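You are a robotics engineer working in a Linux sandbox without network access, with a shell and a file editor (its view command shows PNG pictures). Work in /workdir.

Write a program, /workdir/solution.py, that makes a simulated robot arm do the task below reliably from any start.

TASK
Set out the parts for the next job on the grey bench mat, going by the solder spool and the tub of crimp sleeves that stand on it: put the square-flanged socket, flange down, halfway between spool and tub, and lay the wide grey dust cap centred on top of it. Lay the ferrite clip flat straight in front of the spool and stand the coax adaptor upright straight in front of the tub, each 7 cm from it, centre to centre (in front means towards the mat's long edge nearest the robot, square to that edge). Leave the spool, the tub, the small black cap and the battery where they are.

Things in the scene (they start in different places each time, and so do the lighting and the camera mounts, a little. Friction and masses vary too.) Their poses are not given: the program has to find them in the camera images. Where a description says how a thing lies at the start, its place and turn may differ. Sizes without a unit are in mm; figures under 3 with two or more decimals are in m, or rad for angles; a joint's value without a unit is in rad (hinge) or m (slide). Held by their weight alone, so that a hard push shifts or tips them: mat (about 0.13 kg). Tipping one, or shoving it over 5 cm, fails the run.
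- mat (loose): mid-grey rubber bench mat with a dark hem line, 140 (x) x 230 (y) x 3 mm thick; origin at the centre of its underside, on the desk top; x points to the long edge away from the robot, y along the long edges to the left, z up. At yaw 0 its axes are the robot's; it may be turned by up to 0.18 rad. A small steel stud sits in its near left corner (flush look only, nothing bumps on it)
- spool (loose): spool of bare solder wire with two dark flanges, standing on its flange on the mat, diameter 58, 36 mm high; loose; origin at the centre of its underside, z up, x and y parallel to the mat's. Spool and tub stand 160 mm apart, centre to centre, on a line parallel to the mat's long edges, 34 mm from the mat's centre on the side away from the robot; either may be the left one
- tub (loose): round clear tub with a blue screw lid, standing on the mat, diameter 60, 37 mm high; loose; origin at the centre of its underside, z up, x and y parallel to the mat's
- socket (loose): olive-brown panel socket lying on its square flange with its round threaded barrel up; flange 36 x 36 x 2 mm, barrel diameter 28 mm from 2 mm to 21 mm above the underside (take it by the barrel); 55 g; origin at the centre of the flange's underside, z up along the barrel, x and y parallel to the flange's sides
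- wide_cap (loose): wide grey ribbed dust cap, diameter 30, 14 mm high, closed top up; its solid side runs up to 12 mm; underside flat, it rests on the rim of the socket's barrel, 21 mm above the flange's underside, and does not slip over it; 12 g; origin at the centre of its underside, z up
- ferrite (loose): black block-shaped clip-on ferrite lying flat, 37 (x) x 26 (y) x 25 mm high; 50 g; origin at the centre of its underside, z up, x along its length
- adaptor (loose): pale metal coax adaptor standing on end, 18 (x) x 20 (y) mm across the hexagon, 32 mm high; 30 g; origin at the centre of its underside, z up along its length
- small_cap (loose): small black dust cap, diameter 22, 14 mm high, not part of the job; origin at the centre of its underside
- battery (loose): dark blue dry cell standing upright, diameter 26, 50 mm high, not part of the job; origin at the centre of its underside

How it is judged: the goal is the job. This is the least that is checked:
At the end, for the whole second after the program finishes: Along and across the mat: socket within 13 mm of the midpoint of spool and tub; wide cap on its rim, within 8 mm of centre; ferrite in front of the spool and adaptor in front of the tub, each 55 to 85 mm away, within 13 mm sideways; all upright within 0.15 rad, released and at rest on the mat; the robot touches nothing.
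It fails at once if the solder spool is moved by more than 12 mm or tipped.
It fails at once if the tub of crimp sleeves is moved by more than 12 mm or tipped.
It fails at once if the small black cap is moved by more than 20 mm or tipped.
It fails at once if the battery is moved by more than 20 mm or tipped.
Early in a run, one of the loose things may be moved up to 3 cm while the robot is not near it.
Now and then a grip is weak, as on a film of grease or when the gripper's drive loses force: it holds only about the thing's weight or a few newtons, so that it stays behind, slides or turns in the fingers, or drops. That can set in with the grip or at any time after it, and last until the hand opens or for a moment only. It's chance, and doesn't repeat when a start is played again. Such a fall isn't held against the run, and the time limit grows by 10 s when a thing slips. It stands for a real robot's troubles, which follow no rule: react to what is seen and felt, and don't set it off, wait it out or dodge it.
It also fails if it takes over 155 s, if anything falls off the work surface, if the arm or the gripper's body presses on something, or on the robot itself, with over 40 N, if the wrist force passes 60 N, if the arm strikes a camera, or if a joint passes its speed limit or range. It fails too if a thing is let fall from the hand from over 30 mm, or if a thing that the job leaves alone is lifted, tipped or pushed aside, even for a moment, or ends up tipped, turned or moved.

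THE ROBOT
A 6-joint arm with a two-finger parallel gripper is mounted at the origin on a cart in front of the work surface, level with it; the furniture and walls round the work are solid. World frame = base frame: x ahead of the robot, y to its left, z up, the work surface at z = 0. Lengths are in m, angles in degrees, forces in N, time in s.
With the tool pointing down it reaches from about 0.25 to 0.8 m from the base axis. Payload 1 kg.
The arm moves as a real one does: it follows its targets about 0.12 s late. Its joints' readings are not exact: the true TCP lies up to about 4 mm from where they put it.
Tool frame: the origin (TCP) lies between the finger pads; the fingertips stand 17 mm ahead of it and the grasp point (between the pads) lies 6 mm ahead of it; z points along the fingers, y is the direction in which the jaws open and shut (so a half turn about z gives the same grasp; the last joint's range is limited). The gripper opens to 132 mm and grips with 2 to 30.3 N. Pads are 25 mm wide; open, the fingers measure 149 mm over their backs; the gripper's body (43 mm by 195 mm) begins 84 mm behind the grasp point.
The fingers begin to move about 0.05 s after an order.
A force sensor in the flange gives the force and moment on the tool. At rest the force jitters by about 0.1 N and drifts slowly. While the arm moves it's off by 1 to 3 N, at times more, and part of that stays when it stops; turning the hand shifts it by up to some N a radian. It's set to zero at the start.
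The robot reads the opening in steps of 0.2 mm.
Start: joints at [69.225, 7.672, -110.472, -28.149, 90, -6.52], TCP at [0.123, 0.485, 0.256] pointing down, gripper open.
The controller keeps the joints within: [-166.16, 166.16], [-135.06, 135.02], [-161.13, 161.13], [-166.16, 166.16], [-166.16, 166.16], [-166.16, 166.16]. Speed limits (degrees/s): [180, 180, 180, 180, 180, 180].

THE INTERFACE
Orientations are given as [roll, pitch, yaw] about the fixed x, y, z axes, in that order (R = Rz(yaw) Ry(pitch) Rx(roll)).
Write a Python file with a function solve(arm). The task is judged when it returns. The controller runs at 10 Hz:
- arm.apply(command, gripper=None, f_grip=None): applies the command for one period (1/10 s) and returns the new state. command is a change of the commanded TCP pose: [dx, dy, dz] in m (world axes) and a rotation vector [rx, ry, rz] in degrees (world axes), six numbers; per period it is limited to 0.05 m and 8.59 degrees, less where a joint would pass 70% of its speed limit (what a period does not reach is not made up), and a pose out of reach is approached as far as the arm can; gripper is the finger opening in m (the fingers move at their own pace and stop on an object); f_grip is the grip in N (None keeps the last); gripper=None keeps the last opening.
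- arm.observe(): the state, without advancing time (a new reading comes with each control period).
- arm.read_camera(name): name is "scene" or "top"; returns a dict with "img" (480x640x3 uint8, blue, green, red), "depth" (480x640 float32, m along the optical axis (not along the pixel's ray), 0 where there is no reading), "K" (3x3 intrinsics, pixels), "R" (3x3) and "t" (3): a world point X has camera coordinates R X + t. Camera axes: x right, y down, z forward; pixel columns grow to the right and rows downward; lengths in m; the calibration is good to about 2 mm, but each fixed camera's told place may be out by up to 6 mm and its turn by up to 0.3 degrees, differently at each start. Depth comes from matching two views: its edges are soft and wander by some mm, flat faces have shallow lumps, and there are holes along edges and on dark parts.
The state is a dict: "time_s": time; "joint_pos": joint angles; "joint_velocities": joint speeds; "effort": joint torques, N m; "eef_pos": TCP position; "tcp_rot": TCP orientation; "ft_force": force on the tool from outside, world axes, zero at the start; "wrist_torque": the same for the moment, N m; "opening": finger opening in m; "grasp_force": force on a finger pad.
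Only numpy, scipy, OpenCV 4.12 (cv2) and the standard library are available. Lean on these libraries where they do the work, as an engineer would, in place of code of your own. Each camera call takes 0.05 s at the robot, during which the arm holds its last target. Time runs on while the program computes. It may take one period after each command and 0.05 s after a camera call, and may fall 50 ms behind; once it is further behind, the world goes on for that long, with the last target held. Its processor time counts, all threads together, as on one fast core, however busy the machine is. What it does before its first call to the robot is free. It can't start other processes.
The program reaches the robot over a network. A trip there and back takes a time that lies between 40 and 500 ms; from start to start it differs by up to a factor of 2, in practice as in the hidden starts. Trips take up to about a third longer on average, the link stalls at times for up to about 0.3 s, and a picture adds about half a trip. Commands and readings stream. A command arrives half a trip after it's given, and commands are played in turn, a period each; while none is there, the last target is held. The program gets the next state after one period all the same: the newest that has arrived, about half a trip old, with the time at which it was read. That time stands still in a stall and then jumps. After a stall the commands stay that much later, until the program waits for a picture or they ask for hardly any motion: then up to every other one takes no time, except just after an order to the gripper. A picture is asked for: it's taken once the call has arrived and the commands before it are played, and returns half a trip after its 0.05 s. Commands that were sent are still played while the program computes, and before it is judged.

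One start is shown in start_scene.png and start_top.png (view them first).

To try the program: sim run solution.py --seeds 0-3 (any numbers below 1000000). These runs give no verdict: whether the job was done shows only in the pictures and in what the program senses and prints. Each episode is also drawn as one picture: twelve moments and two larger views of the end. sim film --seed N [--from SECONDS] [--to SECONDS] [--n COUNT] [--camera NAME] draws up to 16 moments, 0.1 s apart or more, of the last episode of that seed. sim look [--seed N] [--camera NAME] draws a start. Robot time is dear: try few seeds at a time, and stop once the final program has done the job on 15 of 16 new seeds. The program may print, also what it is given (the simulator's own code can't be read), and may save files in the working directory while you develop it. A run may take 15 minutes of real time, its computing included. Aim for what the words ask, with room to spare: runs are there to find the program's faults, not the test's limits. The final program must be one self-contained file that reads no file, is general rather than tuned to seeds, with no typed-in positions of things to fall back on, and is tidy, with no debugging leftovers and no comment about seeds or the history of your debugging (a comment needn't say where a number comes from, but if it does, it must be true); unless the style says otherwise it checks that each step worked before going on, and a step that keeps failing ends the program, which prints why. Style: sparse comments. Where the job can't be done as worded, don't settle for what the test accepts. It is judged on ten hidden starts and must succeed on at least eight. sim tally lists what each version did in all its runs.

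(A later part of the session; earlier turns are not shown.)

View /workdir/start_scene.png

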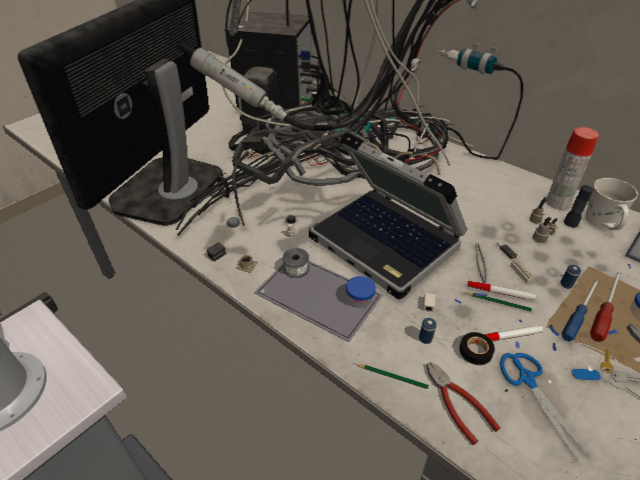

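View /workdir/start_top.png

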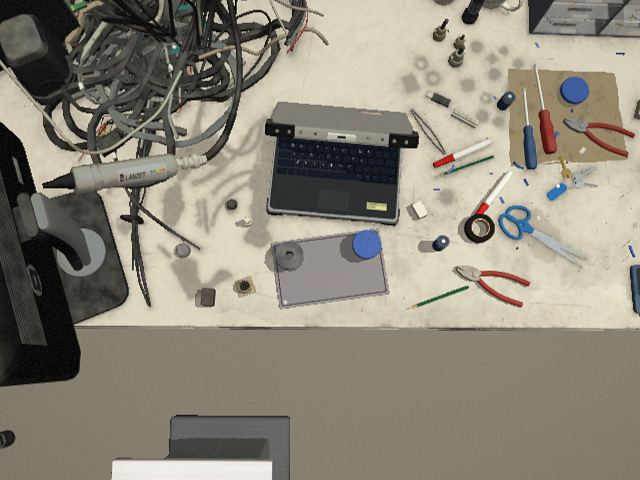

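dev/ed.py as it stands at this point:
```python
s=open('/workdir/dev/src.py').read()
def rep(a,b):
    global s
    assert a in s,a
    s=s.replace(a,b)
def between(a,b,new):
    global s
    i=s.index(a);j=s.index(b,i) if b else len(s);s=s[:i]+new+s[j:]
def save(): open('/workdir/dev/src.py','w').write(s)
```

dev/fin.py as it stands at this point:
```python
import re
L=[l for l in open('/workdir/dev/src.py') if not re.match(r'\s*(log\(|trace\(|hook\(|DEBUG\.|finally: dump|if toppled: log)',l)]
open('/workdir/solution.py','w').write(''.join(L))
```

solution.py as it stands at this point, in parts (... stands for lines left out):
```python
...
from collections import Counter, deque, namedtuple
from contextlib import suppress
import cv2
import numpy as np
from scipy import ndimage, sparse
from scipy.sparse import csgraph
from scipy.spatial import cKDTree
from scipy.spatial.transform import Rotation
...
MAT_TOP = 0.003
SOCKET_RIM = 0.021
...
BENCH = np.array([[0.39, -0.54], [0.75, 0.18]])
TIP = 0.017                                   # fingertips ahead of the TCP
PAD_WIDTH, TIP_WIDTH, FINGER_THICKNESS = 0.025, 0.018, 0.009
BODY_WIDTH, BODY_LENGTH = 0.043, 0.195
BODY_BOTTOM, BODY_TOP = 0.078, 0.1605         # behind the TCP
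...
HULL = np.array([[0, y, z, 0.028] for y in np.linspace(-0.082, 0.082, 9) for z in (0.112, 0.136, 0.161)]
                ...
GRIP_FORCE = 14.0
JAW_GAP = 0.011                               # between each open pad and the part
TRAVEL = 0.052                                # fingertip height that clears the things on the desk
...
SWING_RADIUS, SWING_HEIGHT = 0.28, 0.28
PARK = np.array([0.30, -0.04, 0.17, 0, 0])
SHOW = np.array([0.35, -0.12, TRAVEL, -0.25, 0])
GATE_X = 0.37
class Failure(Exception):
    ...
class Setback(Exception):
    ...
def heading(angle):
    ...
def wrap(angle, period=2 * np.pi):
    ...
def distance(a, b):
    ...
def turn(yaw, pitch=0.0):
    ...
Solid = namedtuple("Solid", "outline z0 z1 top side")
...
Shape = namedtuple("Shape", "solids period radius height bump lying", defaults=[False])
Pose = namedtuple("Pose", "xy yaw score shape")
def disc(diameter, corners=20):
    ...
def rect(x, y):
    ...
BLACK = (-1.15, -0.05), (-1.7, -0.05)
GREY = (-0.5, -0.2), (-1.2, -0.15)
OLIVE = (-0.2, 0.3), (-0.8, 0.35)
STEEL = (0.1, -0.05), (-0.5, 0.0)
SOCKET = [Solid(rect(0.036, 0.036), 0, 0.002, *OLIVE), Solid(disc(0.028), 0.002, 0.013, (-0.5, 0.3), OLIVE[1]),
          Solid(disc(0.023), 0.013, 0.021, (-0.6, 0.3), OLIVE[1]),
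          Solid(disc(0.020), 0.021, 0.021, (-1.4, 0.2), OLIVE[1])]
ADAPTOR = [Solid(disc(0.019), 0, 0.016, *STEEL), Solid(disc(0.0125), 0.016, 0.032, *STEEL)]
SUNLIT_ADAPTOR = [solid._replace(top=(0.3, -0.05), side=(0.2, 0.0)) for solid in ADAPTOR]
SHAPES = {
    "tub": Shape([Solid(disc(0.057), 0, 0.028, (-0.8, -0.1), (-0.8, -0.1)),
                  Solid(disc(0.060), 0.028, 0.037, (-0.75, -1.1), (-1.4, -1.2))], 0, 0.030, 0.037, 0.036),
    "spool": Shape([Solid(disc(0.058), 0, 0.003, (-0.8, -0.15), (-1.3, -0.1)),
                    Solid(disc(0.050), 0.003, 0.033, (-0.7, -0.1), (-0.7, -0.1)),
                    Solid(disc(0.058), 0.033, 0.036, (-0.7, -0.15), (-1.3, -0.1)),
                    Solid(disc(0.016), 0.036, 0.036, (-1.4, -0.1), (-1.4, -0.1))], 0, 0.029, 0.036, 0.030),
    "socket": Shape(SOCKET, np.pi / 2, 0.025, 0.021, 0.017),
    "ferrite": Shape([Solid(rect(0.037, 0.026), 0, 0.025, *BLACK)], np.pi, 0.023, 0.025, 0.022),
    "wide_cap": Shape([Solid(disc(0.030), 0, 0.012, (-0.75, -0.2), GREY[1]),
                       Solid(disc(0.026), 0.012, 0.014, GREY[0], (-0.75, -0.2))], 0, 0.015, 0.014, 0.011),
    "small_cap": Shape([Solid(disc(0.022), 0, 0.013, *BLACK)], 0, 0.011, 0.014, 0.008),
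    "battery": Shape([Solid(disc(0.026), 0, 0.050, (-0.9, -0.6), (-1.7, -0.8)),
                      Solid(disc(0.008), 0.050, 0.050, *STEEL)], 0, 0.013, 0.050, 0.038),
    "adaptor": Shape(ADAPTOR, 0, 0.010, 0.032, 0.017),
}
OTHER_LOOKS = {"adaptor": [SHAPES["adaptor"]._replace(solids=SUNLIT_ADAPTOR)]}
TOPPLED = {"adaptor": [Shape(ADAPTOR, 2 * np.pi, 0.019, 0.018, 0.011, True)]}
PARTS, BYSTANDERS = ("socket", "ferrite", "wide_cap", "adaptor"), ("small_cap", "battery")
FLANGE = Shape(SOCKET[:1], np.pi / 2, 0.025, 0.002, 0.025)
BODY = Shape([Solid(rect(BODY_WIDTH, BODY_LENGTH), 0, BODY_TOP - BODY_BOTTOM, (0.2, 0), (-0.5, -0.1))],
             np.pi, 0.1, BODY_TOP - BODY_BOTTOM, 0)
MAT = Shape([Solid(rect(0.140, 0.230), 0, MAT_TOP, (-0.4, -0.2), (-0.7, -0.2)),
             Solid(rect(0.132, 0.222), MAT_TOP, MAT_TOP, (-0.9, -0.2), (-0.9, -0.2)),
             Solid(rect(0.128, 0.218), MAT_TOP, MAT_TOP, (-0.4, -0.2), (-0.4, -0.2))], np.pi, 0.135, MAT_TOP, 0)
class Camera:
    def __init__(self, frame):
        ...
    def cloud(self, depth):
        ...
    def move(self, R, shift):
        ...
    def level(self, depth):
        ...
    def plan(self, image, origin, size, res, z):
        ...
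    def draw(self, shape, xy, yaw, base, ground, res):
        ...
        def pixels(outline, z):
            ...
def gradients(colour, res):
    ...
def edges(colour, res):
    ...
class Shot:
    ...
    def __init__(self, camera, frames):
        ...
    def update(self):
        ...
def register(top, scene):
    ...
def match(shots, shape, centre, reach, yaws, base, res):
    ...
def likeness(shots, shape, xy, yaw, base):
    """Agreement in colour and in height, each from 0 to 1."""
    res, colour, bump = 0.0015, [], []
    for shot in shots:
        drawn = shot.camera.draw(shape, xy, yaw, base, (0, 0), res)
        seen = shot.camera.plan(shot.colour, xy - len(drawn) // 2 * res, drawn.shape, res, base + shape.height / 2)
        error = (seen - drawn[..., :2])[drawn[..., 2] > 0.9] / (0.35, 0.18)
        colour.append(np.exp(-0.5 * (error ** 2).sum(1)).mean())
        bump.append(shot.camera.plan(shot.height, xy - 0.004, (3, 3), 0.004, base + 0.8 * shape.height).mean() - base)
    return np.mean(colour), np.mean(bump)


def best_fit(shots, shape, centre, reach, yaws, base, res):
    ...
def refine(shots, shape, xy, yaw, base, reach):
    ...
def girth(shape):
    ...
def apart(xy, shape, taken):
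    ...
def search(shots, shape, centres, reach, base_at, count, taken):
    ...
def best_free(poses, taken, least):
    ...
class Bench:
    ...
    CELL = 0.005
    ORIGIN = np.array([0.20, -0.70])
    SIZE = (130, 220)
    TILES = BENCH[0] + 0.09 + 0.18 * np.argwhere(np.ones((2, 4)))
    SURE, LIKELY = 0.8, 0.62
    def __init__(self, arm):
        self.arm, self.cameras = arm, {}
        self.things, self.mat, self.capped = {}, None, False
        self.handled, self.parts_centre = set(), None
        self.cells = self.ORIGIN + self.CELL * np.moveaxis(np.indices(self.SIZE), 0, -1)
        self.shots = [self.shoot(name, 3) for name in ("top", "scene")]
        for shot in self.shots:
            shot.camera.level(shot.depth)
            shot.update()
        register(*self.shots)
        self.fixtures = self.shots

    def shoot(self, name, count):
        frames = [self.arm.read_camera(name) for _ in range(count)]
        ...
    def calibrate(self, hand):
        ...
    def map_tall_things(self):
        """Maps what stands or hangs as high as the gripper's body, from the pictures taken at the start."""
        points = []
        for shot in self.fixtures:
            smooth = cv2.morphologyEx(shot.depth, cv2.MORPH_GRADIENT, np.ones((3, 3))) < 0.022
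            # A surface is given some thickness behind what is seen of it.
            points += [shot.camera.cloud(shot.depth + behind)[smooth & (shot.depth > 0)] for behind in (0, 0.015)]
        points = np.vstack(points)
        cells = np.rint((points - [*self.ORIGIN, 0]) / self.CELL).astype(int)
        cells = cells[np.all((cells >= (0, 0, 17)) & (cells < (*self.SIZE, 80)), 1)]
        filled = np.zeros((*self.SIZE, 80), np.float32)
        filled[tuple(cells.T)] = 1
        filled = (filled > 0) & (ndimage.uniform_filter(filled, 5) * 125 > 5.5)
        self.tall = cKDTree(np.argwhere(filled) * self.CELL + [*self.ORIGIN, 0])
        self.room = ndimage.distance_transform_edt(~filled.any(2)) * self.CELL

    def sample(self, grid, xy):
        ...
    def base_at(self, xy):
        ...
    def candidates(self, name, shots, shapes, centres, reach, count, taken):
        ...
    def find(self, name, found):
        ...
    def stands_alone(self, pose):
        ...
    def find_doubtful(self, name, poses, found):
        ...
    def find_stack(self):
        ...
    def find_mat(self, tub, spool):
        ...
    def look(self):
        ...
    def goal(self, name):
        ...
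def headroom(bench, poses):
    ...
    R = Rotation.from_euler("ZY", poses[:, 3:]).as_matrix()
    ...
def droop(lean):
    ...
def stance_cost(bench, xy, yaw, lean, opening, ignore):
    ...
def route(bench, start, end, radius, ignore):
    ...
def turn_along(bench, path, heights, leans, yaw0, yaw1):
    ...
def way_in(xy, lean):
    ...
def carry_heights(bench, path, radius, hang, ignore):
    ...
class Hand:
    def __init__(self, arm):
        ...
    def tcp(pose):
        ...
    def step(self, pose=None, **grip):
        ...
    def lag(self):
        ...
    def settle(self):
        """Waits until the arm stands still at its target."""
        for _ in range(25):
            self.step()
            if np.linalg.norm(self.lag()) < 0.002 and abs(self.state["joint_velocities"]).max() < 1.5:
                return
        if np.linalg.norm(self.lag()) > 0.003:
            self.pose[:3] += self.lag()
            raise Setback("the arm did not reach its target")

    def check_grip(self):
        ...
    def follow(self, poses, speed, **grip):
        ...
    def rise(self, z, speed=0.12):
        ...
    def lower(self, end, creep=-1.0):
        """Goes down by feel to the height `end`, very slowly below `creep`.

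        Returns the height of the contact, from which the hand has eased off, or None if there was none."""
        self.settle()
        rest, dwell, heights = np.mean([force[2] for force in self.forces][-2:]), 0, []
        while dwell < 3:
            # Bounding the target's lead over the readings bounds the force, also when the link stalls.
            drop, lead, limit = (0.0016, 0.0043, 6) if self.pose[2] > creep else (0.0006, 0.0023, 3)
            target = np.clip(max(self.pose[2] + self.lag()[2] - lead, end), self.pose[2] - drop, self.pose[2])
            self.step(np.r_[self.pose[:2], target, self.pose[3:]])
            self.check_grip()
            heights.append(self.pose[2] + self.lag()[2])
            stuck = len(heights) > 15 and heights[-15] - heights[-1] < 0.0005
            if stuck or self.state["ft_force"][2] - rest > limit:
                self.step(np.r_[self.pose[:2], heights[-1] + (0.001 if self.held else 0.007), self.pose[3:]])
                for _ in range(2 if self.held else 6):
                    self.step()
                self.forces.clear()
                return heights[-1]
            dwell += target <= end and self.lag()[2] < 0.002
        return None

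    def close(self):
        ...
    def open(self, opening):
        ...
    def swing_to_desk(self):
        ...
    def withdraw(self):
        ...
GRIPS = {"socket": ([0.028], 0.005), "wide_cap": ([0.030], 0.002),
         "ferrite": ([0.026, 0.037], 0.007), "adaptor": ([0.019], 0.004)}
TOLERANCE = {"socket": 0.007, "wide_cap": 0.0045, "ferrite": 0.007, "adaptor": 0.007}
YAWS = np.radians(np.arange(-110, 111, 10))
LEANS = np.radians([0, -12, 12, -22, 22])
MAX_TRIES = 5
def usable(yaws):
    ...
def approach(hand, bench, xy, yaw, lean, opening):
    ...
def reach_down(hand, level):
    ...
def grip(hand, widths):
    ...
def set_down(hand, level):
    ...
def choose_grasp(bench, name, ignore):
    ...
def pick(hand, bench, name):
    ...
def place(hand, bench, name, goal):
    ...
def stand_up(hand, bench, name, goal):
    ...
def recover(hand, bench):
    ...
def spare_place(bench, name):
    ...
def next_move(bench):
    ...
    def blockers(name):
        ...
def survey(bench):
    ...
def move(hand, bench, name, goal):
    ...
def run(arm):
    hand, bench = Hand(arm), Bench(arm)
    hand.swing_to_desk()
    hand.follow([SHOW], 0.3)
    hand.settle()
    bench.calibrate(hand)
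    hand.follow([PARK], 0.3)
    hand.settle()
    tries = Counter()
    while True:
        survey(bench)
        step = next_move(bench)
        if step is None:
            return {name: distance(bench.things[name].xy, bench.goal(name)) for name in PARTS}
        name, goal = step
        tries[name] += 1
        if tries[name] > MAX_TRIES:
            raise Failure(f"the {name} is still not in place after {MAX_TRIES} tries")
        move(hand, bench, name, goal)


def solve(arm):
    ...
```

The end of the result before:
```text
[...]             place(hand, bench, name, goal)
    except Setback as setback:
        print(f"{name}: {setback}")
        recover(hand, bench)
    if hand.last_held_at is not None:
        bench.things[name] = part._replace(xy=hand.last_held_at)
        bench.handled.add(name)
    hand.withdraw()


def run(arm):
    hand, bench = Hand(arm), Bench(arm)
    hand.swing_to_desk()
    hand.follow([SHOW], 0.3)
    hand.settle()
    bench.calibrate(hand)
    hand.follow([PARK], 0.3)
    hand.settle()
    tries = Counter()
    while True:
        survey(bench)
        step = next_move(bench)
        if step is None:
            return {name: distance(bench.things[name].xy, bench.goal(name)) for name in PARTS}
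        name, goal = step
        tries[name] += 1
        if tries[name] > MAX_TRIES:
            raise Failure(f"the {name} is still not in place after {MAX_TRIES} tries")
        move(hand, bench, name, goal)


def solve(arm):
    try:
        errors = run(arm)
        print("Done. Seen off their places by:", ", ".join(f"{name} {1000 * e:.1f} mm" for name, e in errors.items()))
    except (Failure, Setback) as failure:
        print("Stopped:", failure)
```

```bash
cd /workdir/dev; python - <<'E'
from ed import *
rep('"""Agreement in colour and in height, each from 0 to 1."""','"""Agreement in colour, from 0 to 1, and the height that is seen there."""')
rep('''            self.step()
            openings.append(self.state["opening"])
''','''            last_read = self.state["time_s"]
            self.step()
            if self.state["time_s"] > last_read:
                openings.append(self.state["opening"])
''')
rep('''        register(*self.shots)
''','''        try:
            register(*self.shots)
        except cv2.error:
            raise Failure("the two cameras do not agree on the desk") from None
''')
rep("    hand, bench = Hand(arm), Bench(arm)\n","    hand, bench = Hand(arm), Bench(arm)\n")
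rep("        cells = cells[np.all((cells >= (0, 0, 17)) & (cells < (*self.SIZE, 80)), 1)]\n        filled = np.zeros((*self.SIZE, 80), np.float32)\n",
"        lowest, highest = round(0.085 / self.CELL), round(0.4 / self.CELL)\n        cells = cells[np.all((cells >= (0, 0, lowest)) & (cells < (*self.SIZE, highest)), 1)]\n        filled = np.zeros((*self.SIZE, highest), np.float32)\n")
save()
E
python fin.py; cd ..; sim run solution.py --seeds 100-107 | tee dev/f1.txt
```

```text
seed 100: ran (82.08 s, 3.57 s of it while the program computed)
  peaks (forces smoothed over 0.04 s; joint_speed as a share of its limit): {'wrist_N': 18.78, 'joint_speed': 0.46}
  printed:
    Done. Seen off their places by: socket 1.3 mm, ferrite 0.9 mm, wide_cap 1.0 mm, adaptor 0.3 mm
seed 101: ran (90.98 s, 3.78 s of it while the program computed)
  peaks (forces smoothed over 0.04 s; joint_speed as a share of its limit): {'wrist_N': 17.36, 'joint_speed': 0.48}
  printed:
    Done. Seen off their places by: socket 2.8 mm, ferrite 3.4 mm, wide_cap 1.0 mm, adaptor 1.6 mm
seed 102: ran (84.89 s, 3.56 s of it while the program computed)
  peaks (forces smoothed over 0.04 s; joint_speed as a share of its limit): {'wrist_N': 23.75, 'joint_speed': 0.46}
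  printed:
    Done. Seen off their places by: socket 2.7 mm, ferrite 1.7 mm, wide_cap 1.4 mm, adaptor 2.0 mm
seed 103: ran (83.6 s, 3.94 s of it while the program computed)
  peaks (forces smoothed over 0.04 s; joint_speed as a share of its limit): {'wrist_N': 29.02, 'joint_speed': 0.46}
  printed:
    Done. Seen off their places by: socket 1.9 mm, ferrite 3.0 mm, wide_cap 2.0 mm, adaptor 3.0 mm
seed 104: ran (87.57 s, 4.52 s of it while the program computed)
  peaks (forces smoothed over 0.04 s; joint_speed as a share of its limit): {'wrist_N': 15.36, 'joint_speed': 0.46}
  printed:
    Done. Seen off their places by: socket 2.3 mm, ferrite 2.9 mm, wide_cap 1.0 mm, adaptor 0.7 mm
seed 105: ran (90.03 s, 3.23 s of it while the program computed)
  peaks (forces smoothed over 0.04 s; joint_speed as a share of its limit): {'wrist_N': 22.1, 'joint_speed': 0.46}
  printed:
    Done. Seen off their places by: socket 1.5 mm, ferrite 0.8 mm, wide_cap 1.0 mm, adaptor 0.7 mm
seed 106: ran (94.38 s, 5.1 s of it while the program computed)
  peaks (forces smoothed over 0.04 s; joint_speed as a share of its limit): {'wrist_N': 35.82, 'joint_speed': 0.46}
  printed:
    Done. Seen off their places by: socket 1.6 mm, ferrite 0.7 mm, wide_cap 1.4 mm, adaptor 0.7 mm
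seed 107: ran (89.02 s, 3.55 s of it while the program computed)
  peaks (forces smoothed over 0.04 s; joint_speed as a share of its limit): {'wrist_N': 30.17, 'joint_speed': 0.46}
  printed:
    Done. Seen off their places by: socket 2.2 mm, ferrite 3.5 mm, wide_cap 0.0 mm, adaptor 0.8 mm
seed 100 drawn, picture: /workdir/pics/film_70_100.png
seed 101 drawn, picture: /workdir/pics/film_70_101.png
seed 102 drawn, picture: /workdir/pics/film_70_102.png
seed 103 drawn, picture: /workdir/pics/film_70_103.png
seed 104 drawn, picture: /workdir/pics/film_70_104.png
seed 105 drawn, picture: /workdir/pics/film_70_105.png
seed 106 drawn, picture: /workdir/pics/film_70_106.png
seed 107 drawn, picture: /workdir/pics/film_70_107.png
8 run
```

```bash
cd /workdir; sim run solution.py --seeds 108-115 | tee dev/f2.txt; cat > dev/ends.py <<'E'
import cv2,numpy as np,glob,os
T=[];S=[]
for k in range(100,116):
    im=cv2.imread(max(glob.glob(f'pics/film_*_{k}.png'),key=os.path.getmtime))
    t=cv2.resize(im[850:1000,200:460],None,fx=1.8,fy=1.8,interpolation=cv2.INTER_CUBIC);s=cv2.resize(im[860:1010,790:1050],None,fx=1.8,fy=1.8,interpolation=cv2.INTER_CUBIC)
    cv2.putText(t,str(k),(5,20),0,.7,(0,0,255),2);T.append(np.hstack([t,s]))
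for j in (0,1): cv2.imwrite(f'dev/end{j}.png',np.vstack([np.hstack(T[i:i+2]) for i in range(8*j,8*j+8,2)]))
E
python dev/ends.py
```

View /workdir/dev/end0.png

View /workdir/dev/end1.png

```text
seed 108: ran (85.04 s, 3.57 s of it while the program computed)
  peaks (forces smoothed over 0.04 s; joint_speed as a share of its limit): {'wrist_N': 28.26, 'joint_speed': 0.46}
  printed:
    Done. Seen off their places by: socket 1.4 mm, ferrite 1.5 mm, wide_cap 2.0 mm, adaptor 1.5 mm
seed 109: ran (83.32 s, 4.3 s of it while the program computed)
  peaks (forces smoothed over 0.04 s; joint_speed as a share of its limit): {'wrist_N': 22.4, 'joint_speed': 0.46}
  printed:
    Done. Seen off their places by: socket 1.3 mm, ferrite 1.0 mm, wide_cap 0.0 mm, adaptor 1.0 mm
seed 110: ran (80.28 s, 3.73 s of it while the program computed)
  peaks (forces smoothed over 0.04 s; joint_speed as a share of its limit): {'wrist_N': 27.02, 'joint_speed': 0.46}
  printed:
    Done. Seen off their places by: socket 1.2 mm, ferrite 1.4 mm, wide_cap 1.0 mm, adaptor 2.0 mm
seed 111: ran (104.24 s, 6.93 s of it while the program computed)
  peaks (forces smoothed over 0.04 s; joint_speed as a share of its limit): {'wrist_N': 24.41, 'joint_speed': 0.46}
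  printed:
    socket: the part slipped out of the fingers
    Done. Seen off their places by: socket 1.3 mm, ferrite 2.6 mm, wide_cap 1.4 mm, adaptor 2.8 mm
seed 112: ran (96.0 s, 6.27 s of it while the program computed)
  peaks (forces smoothed over 0.04 s; joint_speed as a share of its limit): {'wrist_N': 28.9, 'joint_speed': 0.46}
  printed:
    Done. Seen off their places by: socket 1.1 mm, ferrite 1.6 mm, wide_cap 2.0 mm, adaptor 2.3 mm
seed 113: ran (81.61 s, 3.37 s of it while the program computed)
  peaks (forces smoothed over 0.04 s; joint_speed as a share of its limit): {'wrist_N': 30.81, 'joint_speed': 0.46}
  printed:
    Done. Seen off their places by: socket 1.1 mm, ferrite 1.1 mm, wide_cap 1.0 mm, adaptor 0.4 mm
seed 114: ran (92.63 s, 5.16 s of it while the program computed)
  peaks (forces smoothed over 0.04 s; joint_speed as a share of its limit): {'wrist_N': 19.27, 'joint_speed': 0.46}
  printed:
    Done. Seen off their places by: socket 3.3 mm, ferrite 0.7 mm, wide_cap 0.0 mm, adaptor 3.9 mm
seed 115: ran (92.65 s, 6.52 s of it while the program computed)
  peaks (forces smoothed over 0.04 s; joint_speed as a share of its limit): {'wrist_N': 35.12, 'joint_speed': 0.46}
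  printed:
    Done. Seen off their places by: socket 1.6 mm, ferrite 1.7 mm, wide_cap 1.0 mm, adaptor 2.0 mm
seed 108 drawn, picture: /workdir/pics/film_78_108.png
seed 109 drawn, picture: /workdir/pics/film_78_109.png
seed 110 drawn, picture: /workdir/pics/film_78_110.png
seed 111 drawn, picture: /workdir/pics/film_78_111.png
seed 112 drawn, picture: /workdir/pics/film_78_112.png
seed 113 drawn, picture: /workdir/pics/film_78_113.png
seed 114 drawn, picture: /workdir/pics/film_78_114.png
seed 115 drawn, picture: /workdir/pics/film_78_115.png
8 run
```

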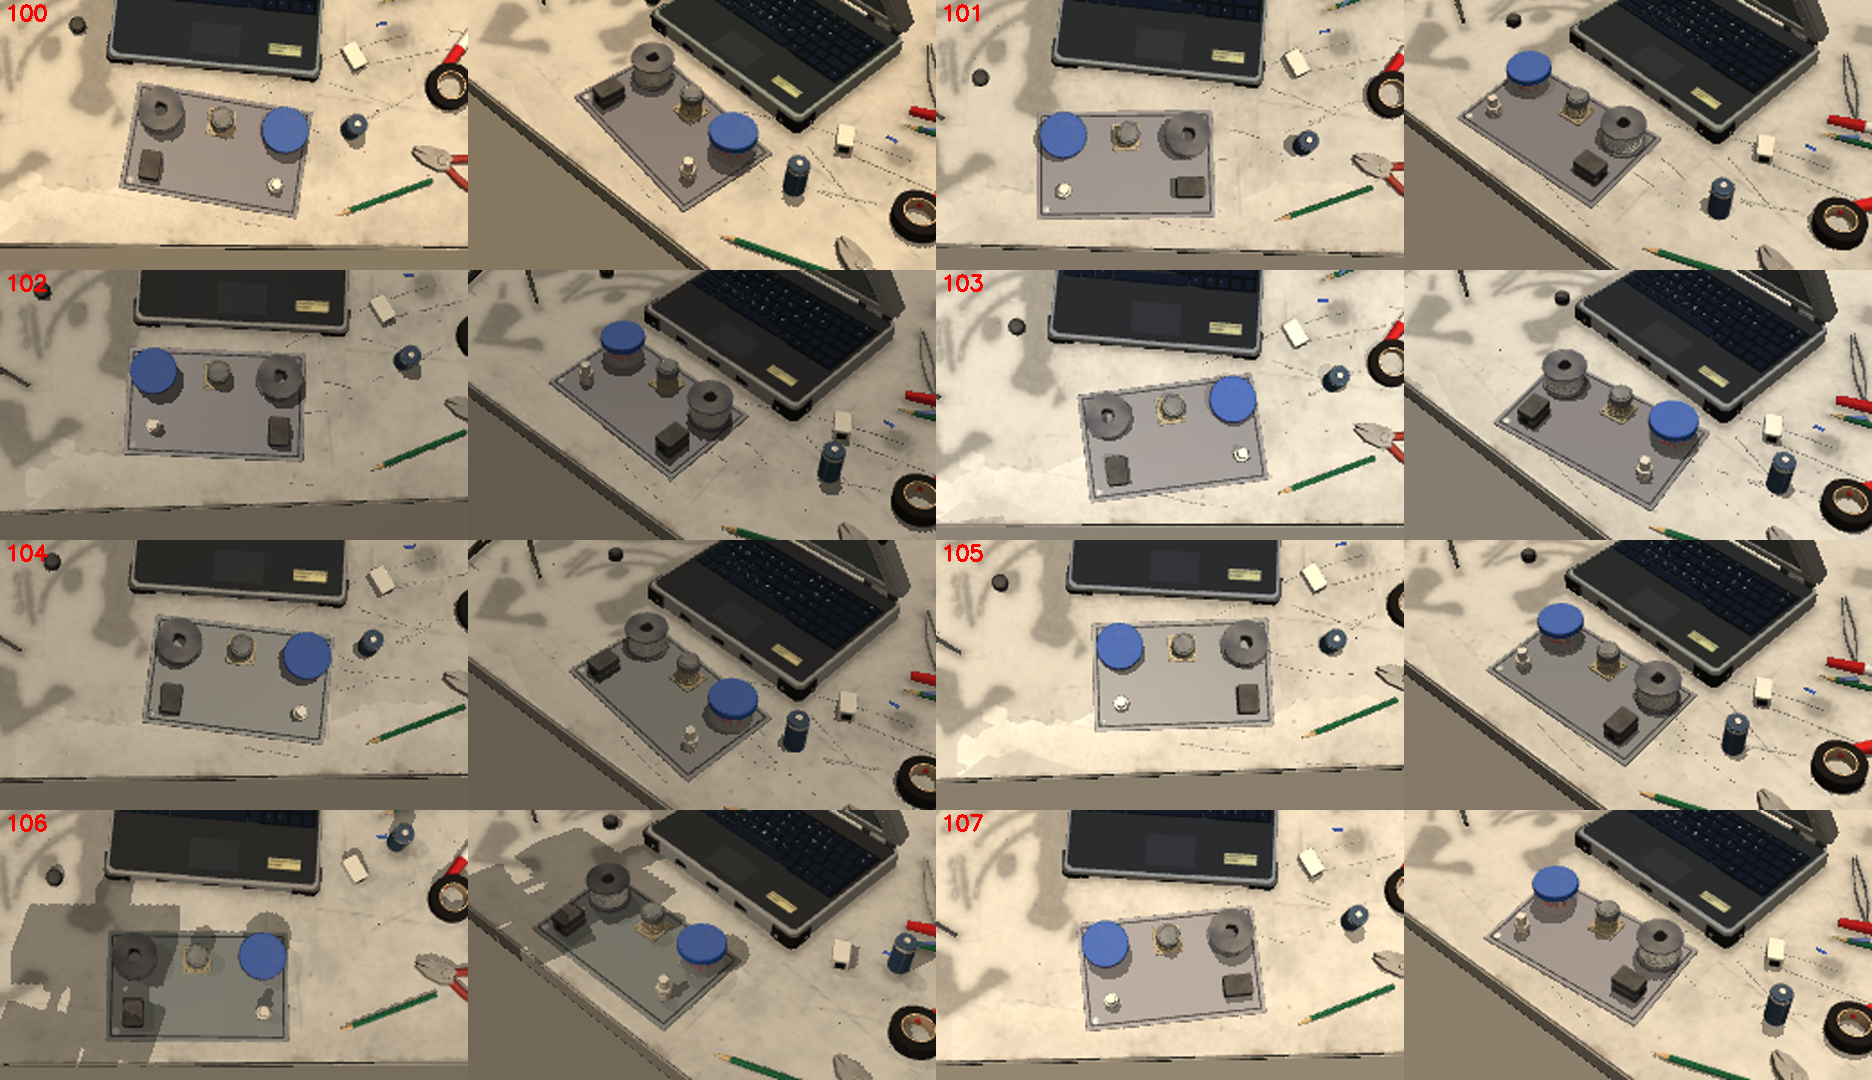

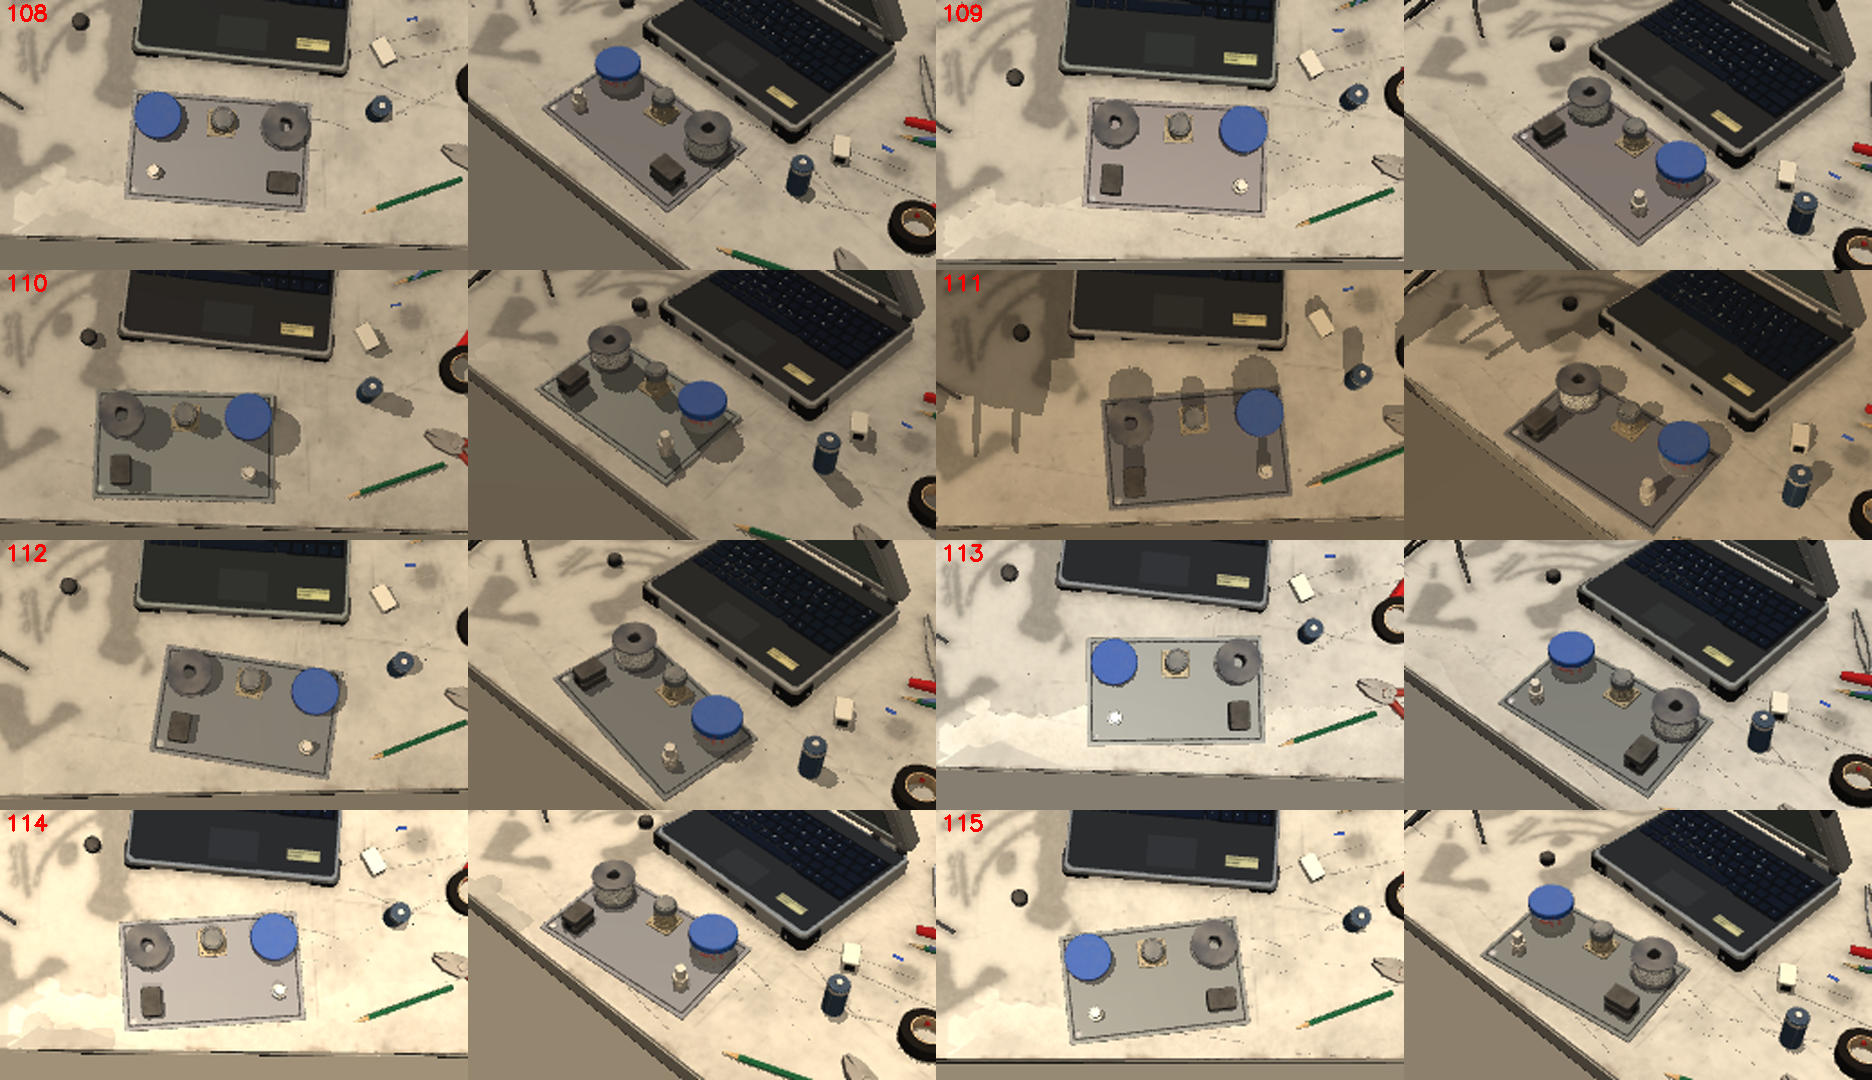

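```bash
cd /workdir; sim tally | tail -30; grep -nE "log\(|DEBUG|seed|open\(\"|pickle|hook|trace" solution.py; wc -l solution.py
```

```text
versions 1-2: 9 runs
version 3, dev/cap.py: 28 runs, on seeds 8-35; peak wrist force 0 N, highest fall 0 mm, largest shift of a thing to be left alone 0 mm
version 4, dev/dbg.py: 1 runs, on seeds 1; peak wrist force 30 N, highest fall 0 mm, largest shift of a thing to be left alone 0 mm
version 5, dev/dbg.py: 1 runs, on seeds 1; peak wrist force 23 N, highest fall 0 mm, largest shift of a thing to be left alone 0 mm
version 6, dev/dbg.py: 4 runs, on seeds 9-12; peak wrist force 24 N, highest fall 0 mm, largest shift of a thing to be left alone 0 mm
version 7, dev/dbg.py: 4 runs, on seeds 0-3; peak wrist force 32 N, highest fall 843 mm, largest shift of a thing to be left alone 0 mm
version 8, dev/dbg.py: 3 runs, on seeds 0-2; peak wrist force 33 N, highest fall 0 mm, largest shift of a thing to be left alone 0 mm
version 9, dev/tip.py: 3 runs, on seeds 4-6; peak wrist force 33 N, highest fall 0 mm, largest shift of a thing to be left alone 0 mm
version 10, dev/tip.py: 2 runs, on seeds 4,7; peak wrist force 9 N, highest fall 0 mm, largest shift of a thing to be left alone 0 mm
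version 11, dev/tip.py: 1 runs, on seeds 20; peak wrist force 22 N, highest fall 0 mm, largest shift of a thing to be left alone 0 mm
version 12, dev/dbg.py: 2 runs, on seeds 16,33; peak wrist force 25 N, highest fall 0 mm, largest shift of a thing to be left alone 0 mm
version 13, dev/dbg.py: 4 runs, on seeds 12,16,29-30; peak wrist force 34 N, highest fall 0 mm, largest shift of a thing to be left alone 0 mm
version 14, solution.py as it stands: 16 runs, on seeds 100-115; peak wrist force 36 N, highest fall 5 mm, largest shift of a thing to be left alone 0 mm
204:        log = np.log(self.image / white + 0.03) - np.float32(np.log(1.03))
905 solution.py
```

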